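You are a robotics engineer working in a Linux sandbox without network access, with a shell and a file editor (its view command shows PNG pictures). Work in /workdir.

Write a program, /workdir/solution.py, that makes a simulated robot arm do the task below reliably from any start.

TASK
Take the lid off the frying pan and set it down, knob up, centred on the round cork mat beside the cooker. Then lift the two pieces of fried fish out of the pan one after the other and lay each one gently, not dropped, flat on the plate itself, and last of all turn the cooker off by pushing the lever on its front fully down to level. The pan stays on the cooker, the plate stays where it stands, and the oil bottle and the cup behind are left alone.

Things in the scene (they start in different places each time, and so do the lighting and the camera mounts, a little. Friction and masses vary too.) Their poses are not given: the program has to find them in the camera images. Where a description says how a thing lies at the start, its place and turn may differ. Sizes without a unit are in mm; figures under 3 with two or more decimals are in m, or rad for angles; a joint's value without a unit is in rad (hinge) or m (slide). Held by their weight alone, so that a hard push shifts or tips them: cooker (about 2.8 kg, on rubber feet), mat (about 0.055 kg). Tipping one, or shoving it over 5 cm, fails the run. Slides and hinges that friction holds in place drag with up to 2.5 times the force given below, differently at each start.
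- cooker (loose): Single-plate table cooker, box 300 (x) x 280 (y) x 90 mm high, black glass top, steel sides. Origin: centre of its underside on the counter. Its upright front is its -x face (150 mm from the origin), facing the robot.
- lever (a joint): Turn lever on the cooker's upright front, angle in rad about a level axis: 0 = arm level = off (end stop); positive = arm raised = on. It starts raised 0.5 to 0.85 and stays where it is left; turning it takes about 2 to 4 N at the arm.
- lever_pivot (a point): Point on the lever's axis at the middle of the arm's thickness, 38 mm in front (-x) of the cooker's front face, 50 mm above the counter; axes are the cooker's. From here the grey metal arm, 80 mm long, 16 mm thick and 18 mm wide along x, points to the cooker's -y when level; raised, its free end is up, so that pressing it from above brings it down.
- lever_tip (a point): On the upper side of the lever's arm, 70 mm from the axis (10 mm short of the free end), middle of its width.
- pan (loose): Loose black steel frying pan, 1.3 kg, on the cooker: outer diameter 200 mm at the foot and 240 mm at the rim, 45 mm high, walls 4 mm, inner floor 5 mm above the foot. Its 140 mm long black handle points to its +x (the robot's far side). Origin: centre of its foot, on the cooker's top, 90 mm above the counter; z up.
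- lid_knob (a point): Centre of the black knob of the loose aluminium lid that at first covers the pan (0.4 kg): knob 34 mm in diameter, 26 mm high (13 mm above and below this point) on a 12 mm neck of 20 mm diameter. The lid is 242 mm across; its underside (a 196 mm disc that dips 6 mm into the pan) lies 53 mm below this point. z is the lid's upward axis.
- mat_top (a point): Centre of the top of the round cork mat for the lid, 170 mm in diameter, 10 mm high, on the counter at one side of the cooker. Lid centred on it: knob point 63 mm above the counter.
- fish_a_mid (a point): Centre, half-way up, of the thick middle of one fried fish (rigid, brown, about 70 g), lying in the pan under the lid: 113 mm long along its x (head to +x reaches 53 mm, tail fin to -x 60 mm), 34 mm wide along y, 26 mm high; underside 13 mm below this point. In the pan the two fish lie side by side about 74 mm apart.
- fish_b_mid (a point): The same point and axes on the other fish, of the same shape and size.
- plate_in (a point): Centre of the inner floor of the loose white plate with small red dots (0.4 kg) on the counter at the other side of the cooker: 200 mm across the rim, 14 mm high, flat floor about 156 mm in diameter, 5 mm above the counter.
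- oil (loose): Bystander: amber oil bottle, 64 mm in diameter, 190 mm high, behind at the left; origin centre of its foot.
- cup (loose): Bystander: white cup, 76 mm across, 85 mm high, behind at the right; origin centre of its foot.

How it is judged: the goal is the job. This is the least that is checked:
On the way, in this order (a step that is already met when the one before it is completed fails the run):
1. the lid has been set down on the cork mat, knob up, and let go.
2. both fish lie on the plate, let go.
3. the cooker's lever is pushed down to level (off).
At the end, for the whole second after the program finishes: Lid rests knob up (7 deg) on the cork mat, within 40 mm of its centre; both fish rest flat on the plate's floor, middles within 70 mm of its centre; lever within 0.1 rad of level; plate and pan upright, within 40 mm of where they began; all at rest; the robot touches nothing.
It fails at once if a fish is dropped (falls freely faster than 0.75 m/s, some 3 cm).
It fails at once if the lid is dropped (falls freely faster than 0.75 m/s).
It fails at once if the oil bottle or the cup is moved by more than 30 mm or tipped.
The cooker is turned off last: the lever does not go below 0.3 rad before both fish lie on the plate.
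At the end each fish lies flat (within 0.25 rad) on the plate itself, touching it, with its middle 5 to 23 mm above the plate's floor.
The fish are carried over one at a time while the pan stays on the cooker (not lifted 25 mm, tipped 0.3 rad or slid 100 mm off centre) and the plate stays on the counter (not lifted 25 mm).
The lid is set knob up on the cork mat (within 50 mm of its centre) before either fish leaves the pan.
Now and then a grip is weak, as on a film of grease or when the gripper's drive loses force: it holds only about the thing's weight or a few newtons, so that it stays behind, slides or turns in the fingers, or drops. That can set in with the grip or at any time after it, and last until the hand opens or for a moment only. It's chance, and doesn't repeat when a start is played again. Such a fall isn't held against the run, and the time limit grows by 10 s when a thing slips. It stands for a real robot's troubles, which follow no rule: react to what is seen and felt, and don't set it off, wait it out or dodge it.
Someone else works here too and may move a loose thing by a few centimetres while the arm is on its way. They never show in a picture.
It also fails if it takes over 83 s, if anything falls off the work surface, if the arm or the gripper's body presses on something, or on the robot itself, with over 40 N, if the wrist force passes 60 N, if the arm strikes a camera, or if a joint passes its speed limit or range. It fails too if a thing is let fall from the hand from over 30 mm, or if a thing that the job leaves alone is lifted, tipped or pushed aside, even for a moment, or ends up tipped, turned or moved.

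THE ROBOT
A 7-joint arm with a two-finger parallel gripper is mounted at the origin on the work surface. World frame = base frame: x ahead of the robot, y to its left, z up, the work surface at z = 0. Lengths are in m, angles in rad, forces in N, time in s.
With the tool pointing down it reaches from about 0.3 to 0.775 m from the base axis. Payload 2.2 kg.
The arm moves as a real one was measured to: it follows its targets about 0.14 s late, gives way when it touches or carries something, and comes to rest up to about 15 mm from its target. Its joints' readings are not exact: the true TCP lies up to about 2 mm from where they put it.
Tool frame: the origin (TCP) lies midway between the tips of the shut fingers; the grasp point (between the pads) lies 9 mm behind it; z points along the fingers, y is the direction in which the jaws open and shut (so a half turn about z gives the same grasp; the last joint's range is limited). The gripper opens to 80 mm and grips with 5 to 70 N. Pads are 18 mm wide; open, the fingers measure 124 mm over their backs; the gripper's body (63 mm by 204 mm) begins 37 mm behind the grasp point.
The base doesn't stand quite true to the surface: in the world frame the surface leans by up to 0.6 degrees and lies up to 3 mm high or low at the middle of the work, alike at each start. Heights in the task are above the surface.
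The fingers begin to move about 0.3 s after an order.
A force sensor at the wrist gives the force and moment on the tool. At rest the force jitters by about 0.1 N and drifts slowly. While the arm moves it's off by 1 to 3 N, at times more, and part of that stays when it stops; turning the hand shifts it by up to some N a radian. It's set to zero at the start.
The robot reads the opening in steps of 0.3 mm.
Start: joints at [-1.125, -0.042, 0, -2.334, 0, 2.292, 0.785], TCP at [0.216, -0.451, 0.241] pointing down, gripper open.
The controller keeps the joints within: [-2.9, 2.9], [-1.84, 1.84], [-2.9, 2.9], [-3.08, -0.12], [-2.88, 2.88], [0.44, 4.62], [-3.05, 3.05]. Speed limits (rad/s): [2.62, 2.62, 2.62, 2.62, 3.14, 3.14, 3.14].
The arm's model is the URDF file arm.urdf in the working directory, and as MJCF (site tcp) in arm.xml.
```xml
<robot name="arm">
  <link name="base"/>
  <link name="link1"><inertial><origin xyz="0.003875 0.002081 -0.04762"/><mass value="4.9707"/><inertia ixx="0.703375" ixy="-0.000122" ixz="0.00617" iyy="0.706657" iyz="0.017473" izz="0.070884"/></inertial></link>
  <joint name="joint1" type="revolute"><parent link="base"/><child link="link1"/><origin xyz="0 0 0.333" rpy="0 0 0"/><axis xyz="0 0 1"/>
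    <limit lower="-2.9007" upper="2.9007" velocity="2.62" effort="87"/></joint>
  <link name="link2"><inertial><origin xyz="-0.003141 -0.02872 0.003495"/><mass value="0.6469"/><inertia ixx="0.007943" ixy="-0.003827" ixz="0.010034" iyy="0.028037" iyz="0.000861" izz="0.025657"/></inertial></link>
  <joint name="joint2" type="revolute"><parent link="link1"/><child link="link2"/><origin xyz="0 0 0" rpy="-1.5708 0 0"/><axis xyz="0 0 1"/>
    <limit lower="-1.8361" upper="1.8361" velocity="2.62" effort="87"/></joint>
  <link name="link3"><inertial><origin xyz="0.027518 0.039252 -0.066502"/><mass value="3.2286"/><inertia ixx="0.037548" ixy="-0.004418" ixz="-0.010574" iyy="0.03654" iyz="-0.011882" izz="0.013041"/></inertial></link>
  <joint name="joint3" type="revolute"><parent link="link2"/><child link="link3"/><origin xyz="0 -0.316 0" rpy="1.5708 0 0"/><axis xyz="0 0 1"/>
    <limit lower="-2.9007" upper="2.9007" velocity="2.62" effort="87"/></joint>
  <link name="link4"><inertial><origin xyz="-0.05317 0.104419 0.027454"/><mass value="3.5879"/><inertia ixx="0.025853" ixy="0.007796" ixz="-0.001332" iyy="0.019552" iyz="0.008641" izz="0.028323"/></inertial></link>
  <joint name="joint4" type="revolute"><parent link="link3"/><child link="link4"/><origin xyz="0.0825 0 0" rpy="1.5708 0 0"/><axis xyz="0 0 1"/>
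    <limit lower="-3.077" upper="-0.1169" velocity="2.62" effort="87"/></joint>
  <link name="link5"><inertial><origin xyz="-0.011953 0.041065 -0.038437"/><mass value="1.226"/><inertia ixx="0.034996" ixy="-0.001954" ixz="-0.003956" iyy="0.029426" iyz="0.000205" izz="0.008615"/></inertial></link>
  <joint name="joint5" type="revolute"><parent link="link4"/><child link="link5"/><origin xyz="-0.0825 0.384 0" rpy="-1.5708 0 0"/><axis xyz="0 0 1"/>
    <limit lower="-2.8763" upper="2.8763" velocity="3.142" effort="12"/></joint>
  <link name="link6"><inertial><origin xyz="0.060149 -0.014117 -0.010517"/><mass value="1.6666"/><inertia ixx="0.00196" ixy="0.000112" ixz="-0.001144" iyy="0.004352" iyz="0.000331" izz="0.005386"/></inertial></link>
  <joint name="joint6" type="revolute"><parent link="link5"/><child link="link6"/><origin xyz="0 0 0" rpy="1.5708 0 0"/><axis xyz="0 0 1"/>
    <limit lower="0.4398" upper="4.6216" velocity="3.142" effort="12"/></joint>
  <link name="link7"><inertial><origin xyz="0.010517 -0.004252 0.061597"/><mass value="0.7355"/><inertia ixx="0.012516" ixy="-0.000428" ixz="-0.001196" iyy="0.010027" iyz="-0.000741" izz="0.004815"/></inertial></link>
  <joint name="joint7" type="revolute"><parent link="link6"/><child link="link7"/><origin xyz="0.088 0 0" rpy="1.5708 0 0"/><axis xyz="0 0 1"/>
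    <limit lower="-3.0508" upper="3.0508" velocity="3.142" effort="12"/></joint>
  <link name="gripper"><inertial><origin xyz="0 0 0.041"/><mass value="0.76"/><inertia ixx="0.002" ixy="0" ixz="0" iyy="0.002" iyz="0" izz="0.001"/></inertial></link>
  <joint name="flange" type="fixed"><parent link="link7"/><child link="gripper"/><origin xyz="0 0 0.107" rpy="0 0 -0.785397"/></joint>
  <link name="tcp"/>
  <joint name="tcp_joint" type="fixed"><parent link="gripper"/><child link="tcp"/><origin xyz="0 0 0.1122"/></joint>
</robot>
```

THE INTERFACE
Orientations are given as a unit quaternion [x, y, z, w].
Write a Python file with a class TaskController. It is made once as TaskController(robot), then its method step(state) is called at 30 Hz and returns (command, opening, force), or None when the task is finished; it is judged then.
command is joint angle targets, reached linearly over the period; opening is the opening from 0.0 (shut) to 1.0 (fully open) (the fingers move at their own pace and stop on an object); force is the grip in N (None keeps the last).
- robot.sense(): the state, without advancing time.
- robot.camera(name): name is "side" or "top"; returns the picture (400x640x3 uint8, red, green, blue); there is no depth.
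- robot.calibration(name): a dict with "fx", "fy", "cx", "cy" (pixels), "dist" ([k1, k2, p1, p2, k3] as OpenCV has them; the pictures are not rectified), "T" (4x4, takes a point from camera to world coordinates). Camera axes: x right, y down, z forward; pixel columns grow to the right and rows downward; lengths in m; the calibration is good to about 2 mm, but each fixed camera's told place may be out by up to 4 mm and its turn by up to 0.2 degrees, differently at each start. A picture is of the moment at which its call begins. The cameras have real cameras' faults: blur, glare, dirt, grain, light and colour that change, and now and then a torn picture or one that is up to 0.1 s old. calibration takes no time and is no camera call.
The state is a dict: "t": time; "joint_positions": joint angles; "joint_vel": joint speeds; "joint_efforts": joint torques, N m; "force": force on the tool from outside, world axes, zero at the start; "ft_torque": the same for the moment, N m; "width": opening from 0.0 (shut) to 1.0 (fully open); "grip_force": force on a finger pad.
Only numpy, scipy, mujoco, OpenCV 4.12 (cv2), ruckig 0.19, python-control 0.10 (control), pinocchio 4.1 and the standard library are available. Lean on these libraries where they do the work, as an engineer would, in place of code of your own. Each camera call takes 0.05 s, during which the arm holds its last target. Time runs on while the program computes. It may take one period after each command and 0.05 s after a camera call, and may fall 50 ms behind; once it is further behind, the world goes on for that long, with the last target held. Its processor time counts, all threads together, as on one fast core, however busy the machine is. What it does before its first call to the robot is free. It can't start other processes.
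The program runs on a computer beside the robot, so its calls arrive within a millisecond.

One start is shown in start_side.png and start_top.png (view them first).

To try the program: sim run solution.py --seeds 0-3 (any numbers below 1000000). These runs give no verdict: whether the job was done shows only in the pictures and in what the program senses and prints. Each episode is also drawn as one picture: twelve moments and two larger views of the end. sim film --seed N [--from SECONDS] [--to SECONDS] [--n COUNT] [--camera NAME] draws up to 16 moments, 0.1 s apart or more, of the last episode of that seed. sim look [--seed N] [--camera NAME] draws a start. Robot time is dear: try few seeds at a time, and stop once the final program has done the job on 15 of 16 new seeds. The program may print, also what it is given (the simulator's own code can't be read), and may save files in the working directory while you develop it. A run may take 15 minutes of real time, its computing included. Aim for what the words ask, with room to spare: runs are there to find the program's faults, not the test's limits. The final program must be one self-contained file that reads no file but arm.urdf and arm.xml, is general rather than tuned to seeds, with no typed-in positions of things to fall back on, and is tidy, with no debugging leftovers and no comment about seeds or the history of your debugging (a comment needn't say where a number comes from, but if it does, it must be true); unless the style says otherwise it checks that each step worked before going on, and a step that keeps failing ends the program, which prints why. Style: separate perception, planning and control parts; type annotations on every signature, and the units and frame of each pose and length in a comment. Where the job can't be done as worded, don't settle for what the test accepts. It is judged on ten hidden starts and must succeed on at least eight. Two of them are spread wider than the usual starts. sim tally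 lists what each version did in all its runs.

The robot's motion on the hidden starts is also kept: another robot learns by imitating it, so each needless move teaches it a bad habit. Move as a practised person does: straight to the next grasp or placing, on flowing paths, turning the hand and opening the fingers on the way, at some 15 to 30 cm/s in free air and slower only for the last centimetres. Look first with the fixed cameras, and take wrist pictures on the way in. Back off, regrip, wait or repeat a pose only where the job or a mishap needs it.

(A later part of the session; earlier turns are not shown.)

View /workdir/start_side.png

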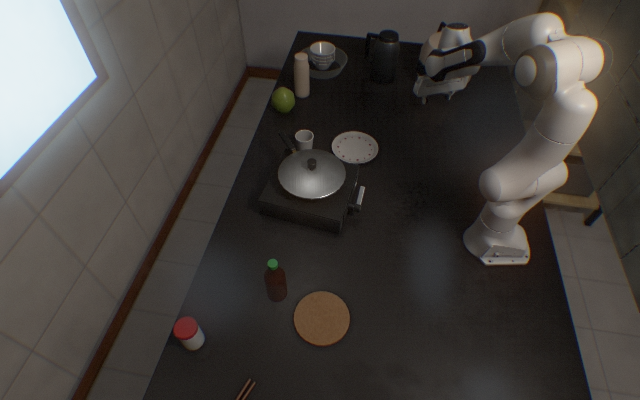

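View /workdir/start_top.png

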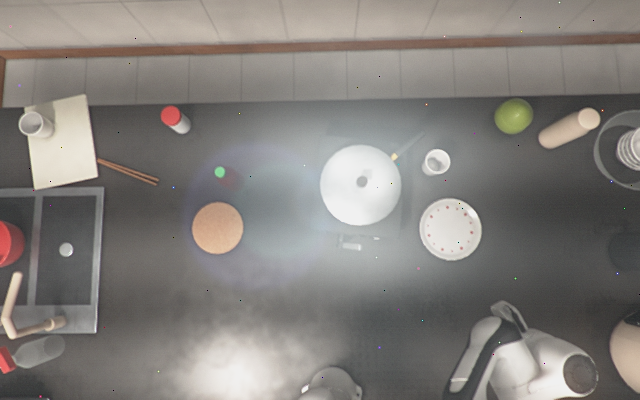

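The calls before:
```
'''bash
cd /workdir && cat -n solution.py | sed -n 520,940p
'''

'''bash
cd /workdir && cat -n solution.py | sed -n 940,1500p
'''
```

```text
   520	
   521	FREE_SPEED = 0.27  # m/s
   522	LIFT_SPEED = 0.18  # m/s
   523	REACH_SPEED = 0.07  # m/s, into a grasp
   524	TOUCH_SPEED = 0.022  # m/s, onto something
   525	TURN_SPEED = 1.3  # rad/s
   526	SIDE_ROOM = 0.018  # m kept beside obstacles
   527	HEAD_ROOM = 0.027  # m kept above them
   528	WRIST_RANGE = (-2.0, 2.4)  # rad: the hand's yaw less the bearing of its place
   529	FISH_GRASP_RISE = 0.006  # m, TCP above a fish's underside
   530	PRESS_RADIUS = 0.062  # m from the pivot
   531	FINGERTIP = 0.008  # m, thickness of one
   532	
   533	
   534	@dataclass(frozen=True)
   535	class Obstacle:
   536	    """An upright box with rounded corners."""
   537	
   538	    pose: Array  # only x, y and yaw count
   539	    half: tuple[float, float]  # m along its own x and y, without the rounding
   540	    radius: float  # m
   541	    top: float  # m
   542	
   543	    def distance(self, points: Array) -> Array:
   544	        """Level distance (m) of points (m, world) from its side."""
   545	        offset = points - self.pose[:3]
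   546	        local = np.stack([offset @ heading(self.pose[3]), offset @ heading(self.pose[3] + np.pi / 2)], axis=-1)
   547	        beyond = np.abs(local) - self.half
   548	        return np.linalg.norm(np.maximum(beyond, 0), axis=-1) + np.minimum(beyond.max(axis=-1), 0) - self.radius
   549	
   550	
   551	def spine(fish: Array) -> Array:
   552	    """Points (m, world) along the body of a fish with this pose."""
   553	    return fish[:3] + np.outer(np.linspace(-0.05, 0.05, 5), heading(fish[3]))
   554	
   555	
   556	def fish_obstacle(pose: Array) -> Obstacle:
   557	    """A fish lying at a pose."""
   558	    return Obstacle(pose, (FISH_HALF_LENGTH - FISH_WIDTH / 2, 0.0), FISH_WIDTH / 2, pose[2] + FISH_HEIGHT / 2)
   559	
   560	
   561	def obstacles_in(scene: Scene, held: Thing | None) -> list[Obstacle]:
   562	    """All that stands in the way, save the thing in the hand."""
   563	    round_things = [(scene.pan.pose, PAN_RADIUS, PAN_TOP), (scene.plate.pose, PLATE_RADIUS, PLATE_TOP), *scene.bystanders]
   564	    if held is not scene.lid:
   565	        lid = scene.lid.pose
   566	        round_things += [(lid, LID_RADIUS, lid[2] + 0.012), (lid, KNOB_WIDTH / 2, lid[2] + KNOB_RISE + 0.013)]
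   567	    lever = scene.lever.pose
   568	    arm_middle = make_pose(lever[:3] - 0.035 * heading(lever[3] + np.pi / 2), lever[3])
   569	    return [Obstacle(scene.cooker, COOKER_HALF, 0.0, COOKER_TOP),
   570	            Obstacle(arm_middle, (0.0, 0.04), 0.012, PIVOT_HEIGHT + 0.008 - LEVER_LENGTH * np.sin(lever[5])),
   571	            *(Obstacle(make_pose(place[:3]), (0.0, 0.0), radius, top) for place, radius, top in round_things),
   572	            *(fish_obstacle(fish.pose) for fish in scene.fish if fish is not held)]
   573	
   574	
   575	def hand_parts(opening: float, load: Outline | None = None) -> Array:
   576	    """The hand and its load as upright cylinders: rows of x, y, underside (m, from the TCP) and radius (m)."""
   577	    parts = [(0.0, y, PALM_RISE, 0.035) for y in np.linspace(-0.072, 0.072, 5)]
   578	    parts += [(0.0, side * (opening / 2 + 0.008), 0.0, 0.01) for side in (-1, 1)]
   579	    if load is LID:
   580	        parts.append((0.0, 0.0, PAD_RISE - KNOB_RISE - LID_RIM, LID_RADIUS))
   581	    if load is FISH:
   582	        parts += [(x, 0.0, -FISH_GRASP_RISE, FISH_WIDTH / 2) for x in np.linspace(-0.045, 0.045, 5)]
   583	    return np.array(parts)
   584	
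   585	
   586	def part_gaps(poses: Array, parts: Array, obstacles: Sequence[Obstacle]) -> tuple[Array, Array]:
   587	    """Level gaps (m) by pose, part and obstacle, and the TCP heights (m) at which the part meets the obstacle's top."""
   588	    offsets = parts[:, :3] @ rotation_of(poses).transpose(0, 2, 1)
   589	    gaps = np.stack([obstacle.distance(poses[:, None, :3] + offsets) - parts[:, 3] for obstacle in obstacles], axis=-1)
   590	    return gaps, np.array([obstacle.top for obstacle in obstacles]) - offsets[..., 2:]
   591	
   592	
   593	def room_at(poses: Array, parts: Array, obstacles: Sequence[Obstacle]) -> Array:
   594	    """For each hand pose, the least level gap (m) between a part and an obstacle that reaches up to that part."""
   595	    gaps, heights = part_gaps(poses, parts, obstacles)
   596	    return np.where(heights > poses[:, 2, None, None], gaps, np.inf).min(axis=(1, 2))
   597	
   598	
   599	def upper_hull(heights: Array) -> Array:
   600	    """The lowest profile without dips that is nowhere below evenly spaced heights (m)."""
   601	    index = np.arange(len(heights))
   602	    hull = heights.copy()
   603	    for first in index[:-2]:
   604	        slope = ((heights[first + 1:] - hull[first]) / (index[first + 1:] - first)).max()
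   605	        hull[first + 1] = hull[first] + slope
   606	    return hull
   607	
   608	
   609	def plan_route(start: Array, goal: Array, parts: Array, obstacles: Sequence[Obstacle], end_speed: float | None,
   610	               moving_in: bool) -> Array:
   611	    """Rows of pose and speed (m/s): up, across in a low arc and, given an end speed, down along the tool axis.
   612	
   613	    A hand that is already moving in on nearly the right place does not go up again.
   614	    """
   615	    axis = rotation_of(goal)[:, 2] if end_speed else np.zeros(3)
   616	    above, near = goal + np.r_[0.035 * axis, 0, 0, 0], goal + np.r_[0.012 * axis, 0, 0, 0]
   617	    span = float(level_distance(start, above))
   618	    along = np.linspace(0.0, 1.0, 25)
   619	    arch = 4 * along * (1 - along)
   620	    sideways = np.cross(UP, above[:3] - start[:3]) / max(span, 1e-6)
   621	    candidates = []
   622	    for bow in (0.0, -0.06, 0.06, -0.12, 0.12, -0.2, 0.2):
   623	        path = start + np.outer(along, above - start)
   624	        path[:, :3] += bow * span * np.outer(arch, sideways)
   625	        path[:, 3:] = start[3:] + np.outer(np.minimum(along / 0.85, 1.0), goal[3:] - start[3:])
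   626	        path[:, 2] += 0.05 * span * arch
   627	        gaps, heights = part_gaps(path, parts, obstacles)
   628	        lowest = np.where(gaps < SIDE_ROOM, heights, -parts[:, 2].min()).max(axis=(1, 2)) + HEAD_ROOM
   629	        if moving_in and span < 0.012:
   630	            lowest[:], path[:, 2] = 0.0, max(start[2], near[2])
   631	        path[:, 2] = upper_hull(np.maximum(path[:, 2], lowest))
   632	        length = np.linalg.norm(np.diff(np.vstack([start, path, goal])[:, :3], axis=0), axis=1).sum()
   633	        too_near_base = max(0.0, 0.3 - np.linalg.norm(path[:, :2], axis=1).min())
   634	        candidates.append((length + 0.3 * abs(bow) * span + 3 * too_near_base, path))
   635	    path = min(candidates, key=lambda candidate: candidate[0])[1]
   636	    stretched = np.interp(np.linalg.norm(path[1:, :2], axis=1), (0.7, 0.78), (1.0, 0.45))  # the elbow moves fast out there
   637	    speeds = np.r_[LIFT_SPEED, FREE_SPEED * stretched, LIFT_SPEED, end_speed or LIFT_SPEED]
   638	    return np.column_stack([np.vstack([path, near, goal]), speeds])
   639	
   640	
   641	def reachable_yaw(yaw: float, place: Array, near: float) -> float:
   642	    """Of the yaws (rad) that differ from `yaw` by half turns, the one nearest `near` that the wrist reaches at a place."""
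   643	    options = yaw + np.pi * np.arange(-4, 5)
   644	    wrist = options - np.arctan2(place[1], place[0])
   645	    options = options[(wrist > WRIST_RANGE[0]) & (wrist < WRIST_RANGE[1])]
   646	    return float(options[np.argmin(np.abs(options - near))])
   647	
   648	
   649	def square_to(thing: Array, rise: float, yaw: float) -> Array:
   650	    """Hand pose at a yaw (rad), `rise` (m) along the upward axis of a thing with this pose and pointing down it."""
   651	    axis = rotation_of(thing)[:, 2]
   652	    pitch = np.arctan2(axis @ heading(yaw), axis[2])
   653	    roll = -np.arcsin(axis @ heading(yaw + np.pi / 2))
   654	    return make_pose(thing[:3] + rise * axis, yaw, pitch, roll)
   655	
   656	
   657	def knob_grasp(lid: Array, yaw: float) -> Array:
   658	    """Hand pose, at a yaw (rad), that takes the knob of a lid with this pose."""
   659	    return square_to(lid, KNOB_RISE - PAD_RISE, yaw)
   660	
   661	
   662	def lid_placing(scene: Scene, yaw: float) -> Array:
   663	    """Hand pose, at a yaw (rad), that sets the lid on the mat's centre, or as near it as leaves the neighbours alone."""
   664	    places = level_grid(scene.mat.pose, (0.03, 0.03), MAT_TOP + LID_RIM + KNOB_RISE - PAD_RISE, 0.003).reshape(-1, 3)
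   665	    places = places[level_distance(places, scene.mat.pose) < 0.031]
   666	    poses = np.column_stack([places, np.tile([yaw, 0, 0], (len(places), 1))])
   667	    room = room_at(poses, hand_parts(KNOB_WIDTH, LID), obstacles_in(scene, scene.lid))
   668	    return poses[np.argmin(level_distance(poses, scene.mat.pose) + 3 * np.maximum(0.008 - room, 0))]
   669	
   670	
   671	def lid_on_mat(scene: Scene) -> bool:
   672	    """Whether the lid lies level on the middle of the mat."""
   673	    lid = scene.lid.pose
   674	    return bool(level_distance(lid, scene.mat.pose) < 0.036 and abs(lid[2] - MAT_TOP - LID_RIM) < 0.012
   675	                and np.abs(lid[4:]).max() < 0.1)
   676	
   677	
   678	def fish_grasp(scene: Scene, fish: Array, near_yaw: float) -> Array:
   679	    """Hand pose that takes a fish with this pose across its middle, with a yaw near `near_yaw` (rad)."""
   680	    grasp = square_to(fish, FISH_GRASP_RISE - FISH_HEIGHT / 2, reachable_yaw(fish[3], fish, near_yaw))
   681	    finger_paths = fish[:3] + np.outer((-0.04, -0.02, 0.02, 0.04), heading(fish[3] + np.pi / 2))
   682	    if np.abs(level_distance(finger_paths, scene.plate.pose) - PLATE_RADIUS).min() < 0.012:
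   683	        grasp[2] = max(grasp[2], PLATE_TOP + 0.001)  # over the plate's rim
   684	    return grasp
   685	
   686	
   687	def fish_opening(scene: Scene, fish: Thing) -> float:
   688	    """Opening (m) that leaves the fingers about as much room to the fish as to what lies beside it."""
   689	    reach = fish_obstacle(scene.other_fish(fish).pose).distance(fish.pose[:3])
   690	    if scene.ground(fish.pose) == PAN_FLOOR:
   691	        reach = min(reach, PAN_FLOOR_RADIUS + 0.004 - level_distance(fish.pose, scene.pan.pose))
   692	    return float(np.clip(reach + 0.003, 0.048, 0.066))
   693	
   694	
   695	def propped(scene: Scene, fish: Thing) -> bool:
   696	    """Whether a fish is held up off the ground by a rim or the other fish."""
   697	    return bool(fish.pose[2] > scene.ground(fish.pose) + FISH_HEIGHT / 2 + 0.005)
   698	
   699	
   700	def obstacles_round(scene: Scene, fish: Thing) -> list[Obstacle]:
   701	    """All that stands in the way of a hand at a fish, save the plate, and the pan if the fish lies in or on it."""
   702	    at_pan = scene.ground(fish.pose) == PAN_FLOOR or propped(scene, fish)
   703	    return [obstacle for obstacle in obstacles_in(scene, fish)
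   704	            if obstacle.top > PLATE_TOP and not (at_pan and obstacle.top == PAN_TOP)]
   705	
   706	
   707	def grasp_room(scene: Scene, fish: Thing, pose: Array) -> float:
   708	    """Gap (m) round the open hand if it were to take a fish at a pose."""
   709	    return float(room_at(fish_grasp(scene, pose, pose[3])[None], hand_parts(0.05), obstacles_round(scene, fish))[0])
   710	
   711	
   712	def fish_drag(scene: Scene, fish: Thing, on_edge: bool, near_yaw: float) -> tuple[Array, Array] | None:
   713	    """Hand poses before and after the shortest drag, with shut fingers on a fish's back, that leaves it free to take.
   714	
   715	    One that stands on its narrow side is pressed at its leading edge and drawn sideways, to tip it over.
   716	    """
   717	    floor, obstacles = scene.ground(fish.pose), obstacles_round(scene, fish)
   718	    dish = {PAN_FLOOR: (scene.pan, PAN_FLOOR_RADIUS), PLATE_FLOOR: (scene.plate, PLATE_FLOOR_RADIUS)}.get(float(floor))
   719	    back = np.r_[fish.pose[:2], fish.pose[2] - FISH_HEIGHT / 2 + (FISH_WIDTH if on_edge else FISH_HEIGHT)]
   720	    bearings = fish.pose[3] + np.pi / 4 * np.array([2, -2] if on_edge else [2, -2, 1, -1, 3, -3, 0, 4])
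   721	    for distance, bearing, lean in itertools.product(np.arange(0.03, 0.16, 0.02), bearings, (0.0, 0.5)):
   722	        way, yaw = heading(bearing), reachable_yaw(bearing, fish.pose, near_yaw)
   723	        start = make_pose(back + 0.012 * on_edge * way, yaw, lean * (heading(yaw) @ way))
   724	        shift = np.r_[distance * way, 0, 0, 0]
   725	        spines = spine(fish.pose) + np.linspace(0.5, 1.0, 3)[:, None, None] * shift[:3]
   726	        if ((scene.ground(spines[-1]) == floor).all()
   727	                and (dish is None or level_distance(spines[-1], dish[0].pose).max() < dish[1] - 0.01)
   728	                and all(obstacle.distance(spines).min() > 0.012 for obstacle in obstacles if obstacle.top > floor + 0.002)
   729	                and room_at(np.linspace(start, start + shift, 5), hand_parts(0.0), obstacles).min() > -0.002
   730	                and grasp_room(scene, fish, fish.pose + shift) > 0.012):
   731	            return start, start + shift
   732	    return None
   733	
   734	
   735	def next_fish(scene: Scene, waiting: Sequence[Thing], hand: Array) -> Thing:
   736	    """The fish to take first: one propped up, then one within the fingers' reach, then the one nearer the hand's pose."""
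   737	    def order(fish: Thing) -> tuple[bool, bool, bool, float]:
   738	        hemmed_in = grasp_room(scene, fish, fish.pose) < 0
   739	        stuck = hemmed_in and fish_drag(scene, fish, False, hand[3]) is None
   740	        return not propped(scene, fish), hemmed_in, stuck, level_distance(fish.pose, hand)
   741	
   742	    return min(waiting, key=order)
   743	
   744	
   745	def served(scene: Scene, fish: Thing) -> bool:
   746	    """Whether a fish lies on the plate's floor from end to end, clear of the other fish or leaving room for it."""
   747	    if fish.pose[2] > PLATE_FLOOR + 0.02 or level_distance(spine(fish.pose), scene.plate.pose).max() > PLATE_FLOOR_RADIUS:
   748	        return False
   749	    other = scene.other_fish(fish)
   750	    if scene.ground(other.pose) == PLATE_FLOOR:
   751	        return bool(fish_obstacle(other.pose).distance(spine(fish.pose)).min() > 0.004)
   752	    return bool(abs((fish.pose - scene.plate.pose)[:3] @ heading(fish.pose[3] + np.pi / 2)) > 0.018)
   753	
   754	
   755	def fish_placing(scene: Scene, fish: Thing, rise: float, near: Array) -> Array:
   756	    """Hand pose near a pose that lays a fish, held `rise` (m) above its underside, on a free half of the plate."""
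   757	    centre = np.r_[scene.plate.pose[:2], PLATE_FLOOR + rise]
   758	    yaws, asides = (grid.ravel() for grid in np.meshgrid(np.arange(0, np.pi, 0.06), (-0.043, -0.038, -0.033, 0.033, 0.038, 0.043)))
   759	    places = centre + asides[:, None] * heading(yaws + np.pi / 2)
   760	    poses = np.array([make_pose(place, reachable_yaw(yaw, centre, near[3])) for place, yaw in zip(places, yaws)])
   761	    obstacles = [obstacle for obstacle in obstacles_in(scene, fish) if obstacle.top > PLATE_TOP]
   762	    tall = [obstacle for obstacle in obstacles if obstacle.top > PALM_RISE]
   763	    parts = hand_parts(FISH_WIDTH + 0.012, FISH)
   764	    cost = (30 * np.maximum(0.01 - room_at(poses, parts, obstacles), 0) + 6 * np.maximum(0.025 - room_at(poses, parts, tall), 0)
   765	            + 6 * np.abs(asides) + 0.04 * np.abs(poses[:, 3] - near[3]) + 0.2 * level_distance(poses, near))
   766	    other = scene.other_fish(fish)
   767	    if served(scene, other):  # side by side with it
   768	        cost += 0.1 * np.abs(np.sin(poses[:, 3] - other.pose[3]))
   769	    else:  # on the far half, with room on the near half for the other fish
   770	        other_half = np.column_stack([2 * centre - places, poses[:, 3:]])
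   771	        cost += 6 * np.maximum(0.025 - room_at(other_half, parts, tall), 0) - 0.4 * level_distance(poses, scene.pan.pose)
   772	    return poses[np.argmin(cost)]
   773	
   774	
   775	def lever_contact(lever: Array, angle: float, near_yaw: float) -> Array:
   776	    """Hand pose at which the shut fingers rest on the lever (pivot pose `lever`) when it stands at an angle (rad)."""
   777	    arm = rotation_of(make_pose(lever[:3], lever[3], 0.0, -angle))
   778	    contact = lever[:3] + arm @ [0.0, -PRESS_RADIUS, LEVER_HALF_THICKNESS]
   779	    return make_pose(contact + FINGERTIP * heading(lever[3] + np.pi / 2), reachable_yaw(lever[3], lever, near_yaw))
   780	
   781	
   782	def lever_route(lever: Array, start_angle: float, near_yaw: float) -> Array:
   783	    """Rows of pose and speed (m/s) that follow the lever from an angle (rad) to level, then straight on down."""
   784	    rows = [np.r_[lever_contact(lever, angle, near_yaw), REACH_SPEED if angle > 0.15 else TOUCH_SPEED]
   785	            for angle in np.linspace(start_angle, 0.0, 12)]
   786	    return np.array([*rows, rows[-1] - np.r_[0.022 * UP, 0, 0, 0, 0]])
   787	
   788	
   789	def lookout_poses(hand: Array) -> list[Array]:
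   790	    """Poses, nearest the hand's first, in which the arm may be out of the cameras' way."""
   791	    bearings = np.arctan2(hand[1], hand[0]) + np.array([-0.25, 0.25, -0.45, 0.45, -0.7, 0.7, -1.0, 1.0])
   792	    return [make_pose(0.46 * heading(bearing) + 0.2 * UP, reachable_yaw(hand[3], heading(bearing), hand[3]))
   793	            for bearing in bearings if abs(bearing) < 1.2]
   794	
   795	
   796	# ---------------------------------------------------------------------------------------------------------------
   797	# Control: kinematics, a smooth reference, and a servo that makes the soft arm follow it
   798	# ---------------------------------------------------------------------------------------------------------------
   799	
   800	JOINT_LOW = np.array([-2.9, -1.84, -2.9, -3.08, -2.88, 0.44, -3.05]) + 0.04  # rad
   801	JOINT_HIGH = np.array([2.9, 1.84, 2.9, -0.12, 2.88, 4.62, 3.05]) - 0.04  # rad
   802	POINTING_DOWN = np.diag([1.0, -1.0, -1.0])  # tool to world with all pose angles zero
   803	
   804	
   805	class Kinematics:
   806	    """The arm's model. Joint angles q in rad."""
   807	
   808	    LINK_SHAPES = (  # link number, points (m, that link's frame), radius (m)
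   809	        (1, ((0, 0, -0.33), (0, 0, 0)), 0.085),
   810	        (2, ((0, 0, -0.06), (0, 0, 0.06), (0, -0.316, 0)), 0.07),
   811	        (4, ((0, 0, -0.06), (0, 0, 0.06), (-0.0825, 0.16, 0)), 0.066),
   812	        (5, ((0, 0, -0.26), (0, 0.02, -0.18)), 0.06),
   813	        (5, ((0, 0.03, -0.2), (0, 0.085, -0.12), (0, 0.09, 0)), 0.04),
   814	        (5, ((0, 0, 0), (0, 0.075, 0)), 0.056),
   815	        (6, ((0, 0, 0), (0.088, 0, 0)), 0.056),
   816	        (7, ((0, 0, -0.04), (0, 0, 0.09)), 0.052),
   817	    )
   818	
   819	    def __init__(self) -> None:
   820	        self.model = mujoco.MjModel.from_xml_path("arm.xml")
   821	        self.data = mujoco.MjData(self.model)
   822	
   823	    def forward(self, q: Array) -> tuple[Array, Array]:
   824	        """TCP position (m, world) and tool-to-world rotation."""
   825	        self.data.qpos[:] = q
   826	        mujoco.mj_kinematics(self.model, self.data)
   827	        mujoco.mj_comPos(self.model, self.data)
   828	        return self.data.site_xpos[0].copy(), self.data.site_xmat[0].reshape(3, 3).copy()
   829	
   830	    def jacobian(self, q: Array, behind: float = 0.0) -> Array:
   831	        """6x7 Jacobian, world axes, of the point on the tool axis that lies `behind` (m) the TCP."""
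   832	        tcp, rotation = self.forward(q)
   833	        jac = np.zeros((6, 7))
   834	        mujoco.mj_jac(self.model, self.data, jac[:3], jac[3:], tcp - behind * rotation[:, 2], self.model.nbody - 1)
   835	        return jac
   836	
   837	    def inertia_torque(self, q: Array, acceleration: Array) -> Array:
   838	        """Joint torques (N m) for a joint acceleration (rad/s^2)."""
   839	        self.data.qpos[:] = q
   840	        mujoco.mj_fwdPosition(self.model, self.data)
   841	        torque = np.zeros(7)
   842	        mujoco.mj_mulM(self.model, self.data, torque, acceleration)
   843	        return torque
   844	
   845	    def inverse(self, pose: Array, q: Array) -> Array:
   846	        """Joint angles near q for a pose, with the elbow kept upright (joint 3 at zero)."""
   847	        wanted = rotation_of(pose) @ POINTING_DOWN
   848	        for _ in range(3):
   849	            tcp, rotation = self.forward(q)
   850	            error = np.r_[pose[:3] - tcp, 0.3 * Rotation.from_matrix(wanted @ rotation.T).as_rotvec(), -q[2]]
   851	            jac = np.vstack([self.jacobian(q) * np.repeat([1.0, 0.3], 3)[:, None], np.eye(7)[2]])
   852	            q = np.clip(q + np.linalg.solve(jac.T @ jac + 2e-4 * np.eye(7), jac.T @ error), JOINT_LOW, JOINT_HIGH)
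   853	        return q
   854	
   855	    def pose(self, q: Array) -> Array:
   856	        """The hand's pose."""
   857	        tcp, rotation = self.forward(q)
   858	        return np.r_[tcp, Rotation.from_matrix(rotation @ POINTING_DOWN).as_euler("ZYX")]
   859	
   860	    def blockers(self, q: Array, opening: float, load: Outline | None) -> list[Blocker]:
   861	        """What the arm, the fingers (opening in m) and their load hide from the cameras."""
   862	        tcp, rotation = self.forward(q)
   863	        length, jaw, back = rotation[:, 0], rotation[:, 1], -rotation[:, 2]
   864	        parts = [(self.data.xpos[link] + np.array(ends) @ self.data.xmat[link].reshape(3, 3).T, radius)
   865	                 for link, ends, radius in self.LINK_SHAPES]
   866	        parts.append((tcp + np.array([y * jaw + z * back for y in (-0.075, 0.075) for z in (0.07, 0.09)]), 0.035))
   867	        for side in (-jaw, jaw):
   868	            parts.append((tcp + (opening / 2 + 0.009) * side + np.outer((0.008, 0.05), back), 0.015))
   869	        if load is LID:
   870	            parts.append((tcp + (PAD_RISE - KNOB_RISE) * back + circle(LID_RADIUS), 0.005))
   871	        if load is FISH:
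   872	            parts.append((tcp + np.outer((-0.045, 0.045), length), 0.024))
   873	        return parts
   874	
   875	
   876	class Reference:
   877	    """Runs along a route at its speeds; averaging over the last half second rounds corners, starts and stops."""
   878	
   879	    TICK = PERIOD / 4  # s
   880	    WEIGHTS = np.convolve(np.ones(36) / 36, np.ones(20) / 20)
   881	
   882	    def __init__(self, pose: Array) -> None:
   883	        self.route = np.empty((0, 7))  # rows of pose and speed (m/s) on the way to it
   884	        self.index = 0
   885	        self.history: deque[Array] = deque(maxlen=len(self.WEIGHTS))
   886	        self.spare_time = 0.0
   887	        self.stop_at(pose)
   888	
   889	    def stop_at(self, pose: Array) -> None:
   890	        self.history.extend([pose.copy()] * len(self.WEIGHTS))
   891	        self.follow(np.empty((0, 7)))
   892	
   893	    def follow(self, route: Array) -> None:
   894	        self.route, self.index = route, 0
   895	
   896	    def advance(self, duration: float) -> None:
   897	        ticks, self.spare_time = divmod(self.spare_time + duration + 1e-9, self.TICK)
   898	        for _ in range(int(ticks)):
   899	            lead, time_left = self.lead, self.TICK
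   900	            while self.index < len(self.route) and time_left > 0:
   901	                step = self.route[self.index, :6] - lead
   902	                needed = max(np.linalg.norm(step[:3]) / self.route[self.index, 6], np.linalg.norm(step[3:]) / TURN_SPEED)
   903	                if needed <= time_left:
   904	                    self.index += 1
   905	                lead = lead + step * min(1.0, time_left / max(needed, 1e-9))
   906	                time_left -= needed
   907	            self.history.append(lead)
   908	
   909	    @property
   910	    def lead(self) -> Array:
   911	        """The unsmoothed pose on the route, which runs ahead of the smoothed one."""
   912	        return self.history[-1]
   913	
   914	    @property
   915	    def pose(self) -> Array:
   916	        return self.WEIGHTS @ np.array(self.history)
   917	
   918	    @property
   919	    def at_end(self) -> bool:
   920	        return self.index >= len(self.route)
   921	
   922	
   923	class Servo:
   924	    """Joint targets that make up for the arm's lag, friction and sag."""
   925	
   926	    # The arm behaves as springs and dampers in the joints and at the flange; fitted to its joint torques.
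   927	    JOINT_SPRING = np.diag([40.0, 30.0, 50.0, 25.0, 35.0, 25.0, 10.0])  # N m/rad
   928	    JOINT_DAMPER = np.diag([4.0, 6.0, 5.0, 5.0, 3.0, 2.0, 1.0])  # N m s/rad
   929	    FLANGE_SPRING = np.repeat([380.0, 15.0], 3)[:, None]  # N/m, N m/rad
   930	    FLANGE_DAMPER = np.repeat([36.0, 2.0], 3)[:, None]  # N s/m, N m s/rad
   931	    FRICTION = np.array([0.4, 1.4, 0.0, 0.7, 0.0, 0.45, 0.35])  # N m against the motion
   932	    FRICTION_BIAS = np.array([0.0, -0.9, 0.0, 0.5, 0.0, 0.0, 0.0])  # N m: more friction upward than downward
   933	    FLANGE_BEHIND = 0.1122  # m behind the TCP
   934	    DELAY = 0.02  # s from a target to its torque
   935	    INTEGRAL_GAIN = 2.5  # 1/s
   936	    MAX_SPEED = 2.0  # rad/s
   937	
   938	    def __init__(self, kinematics: Kinematics, q: Array, now: float) -> None:
   939	        self.kinematics = kinematics
   940	        self.wanted = deque([(now, q.copy())], maxlen=4)  # time due, joint angles
```

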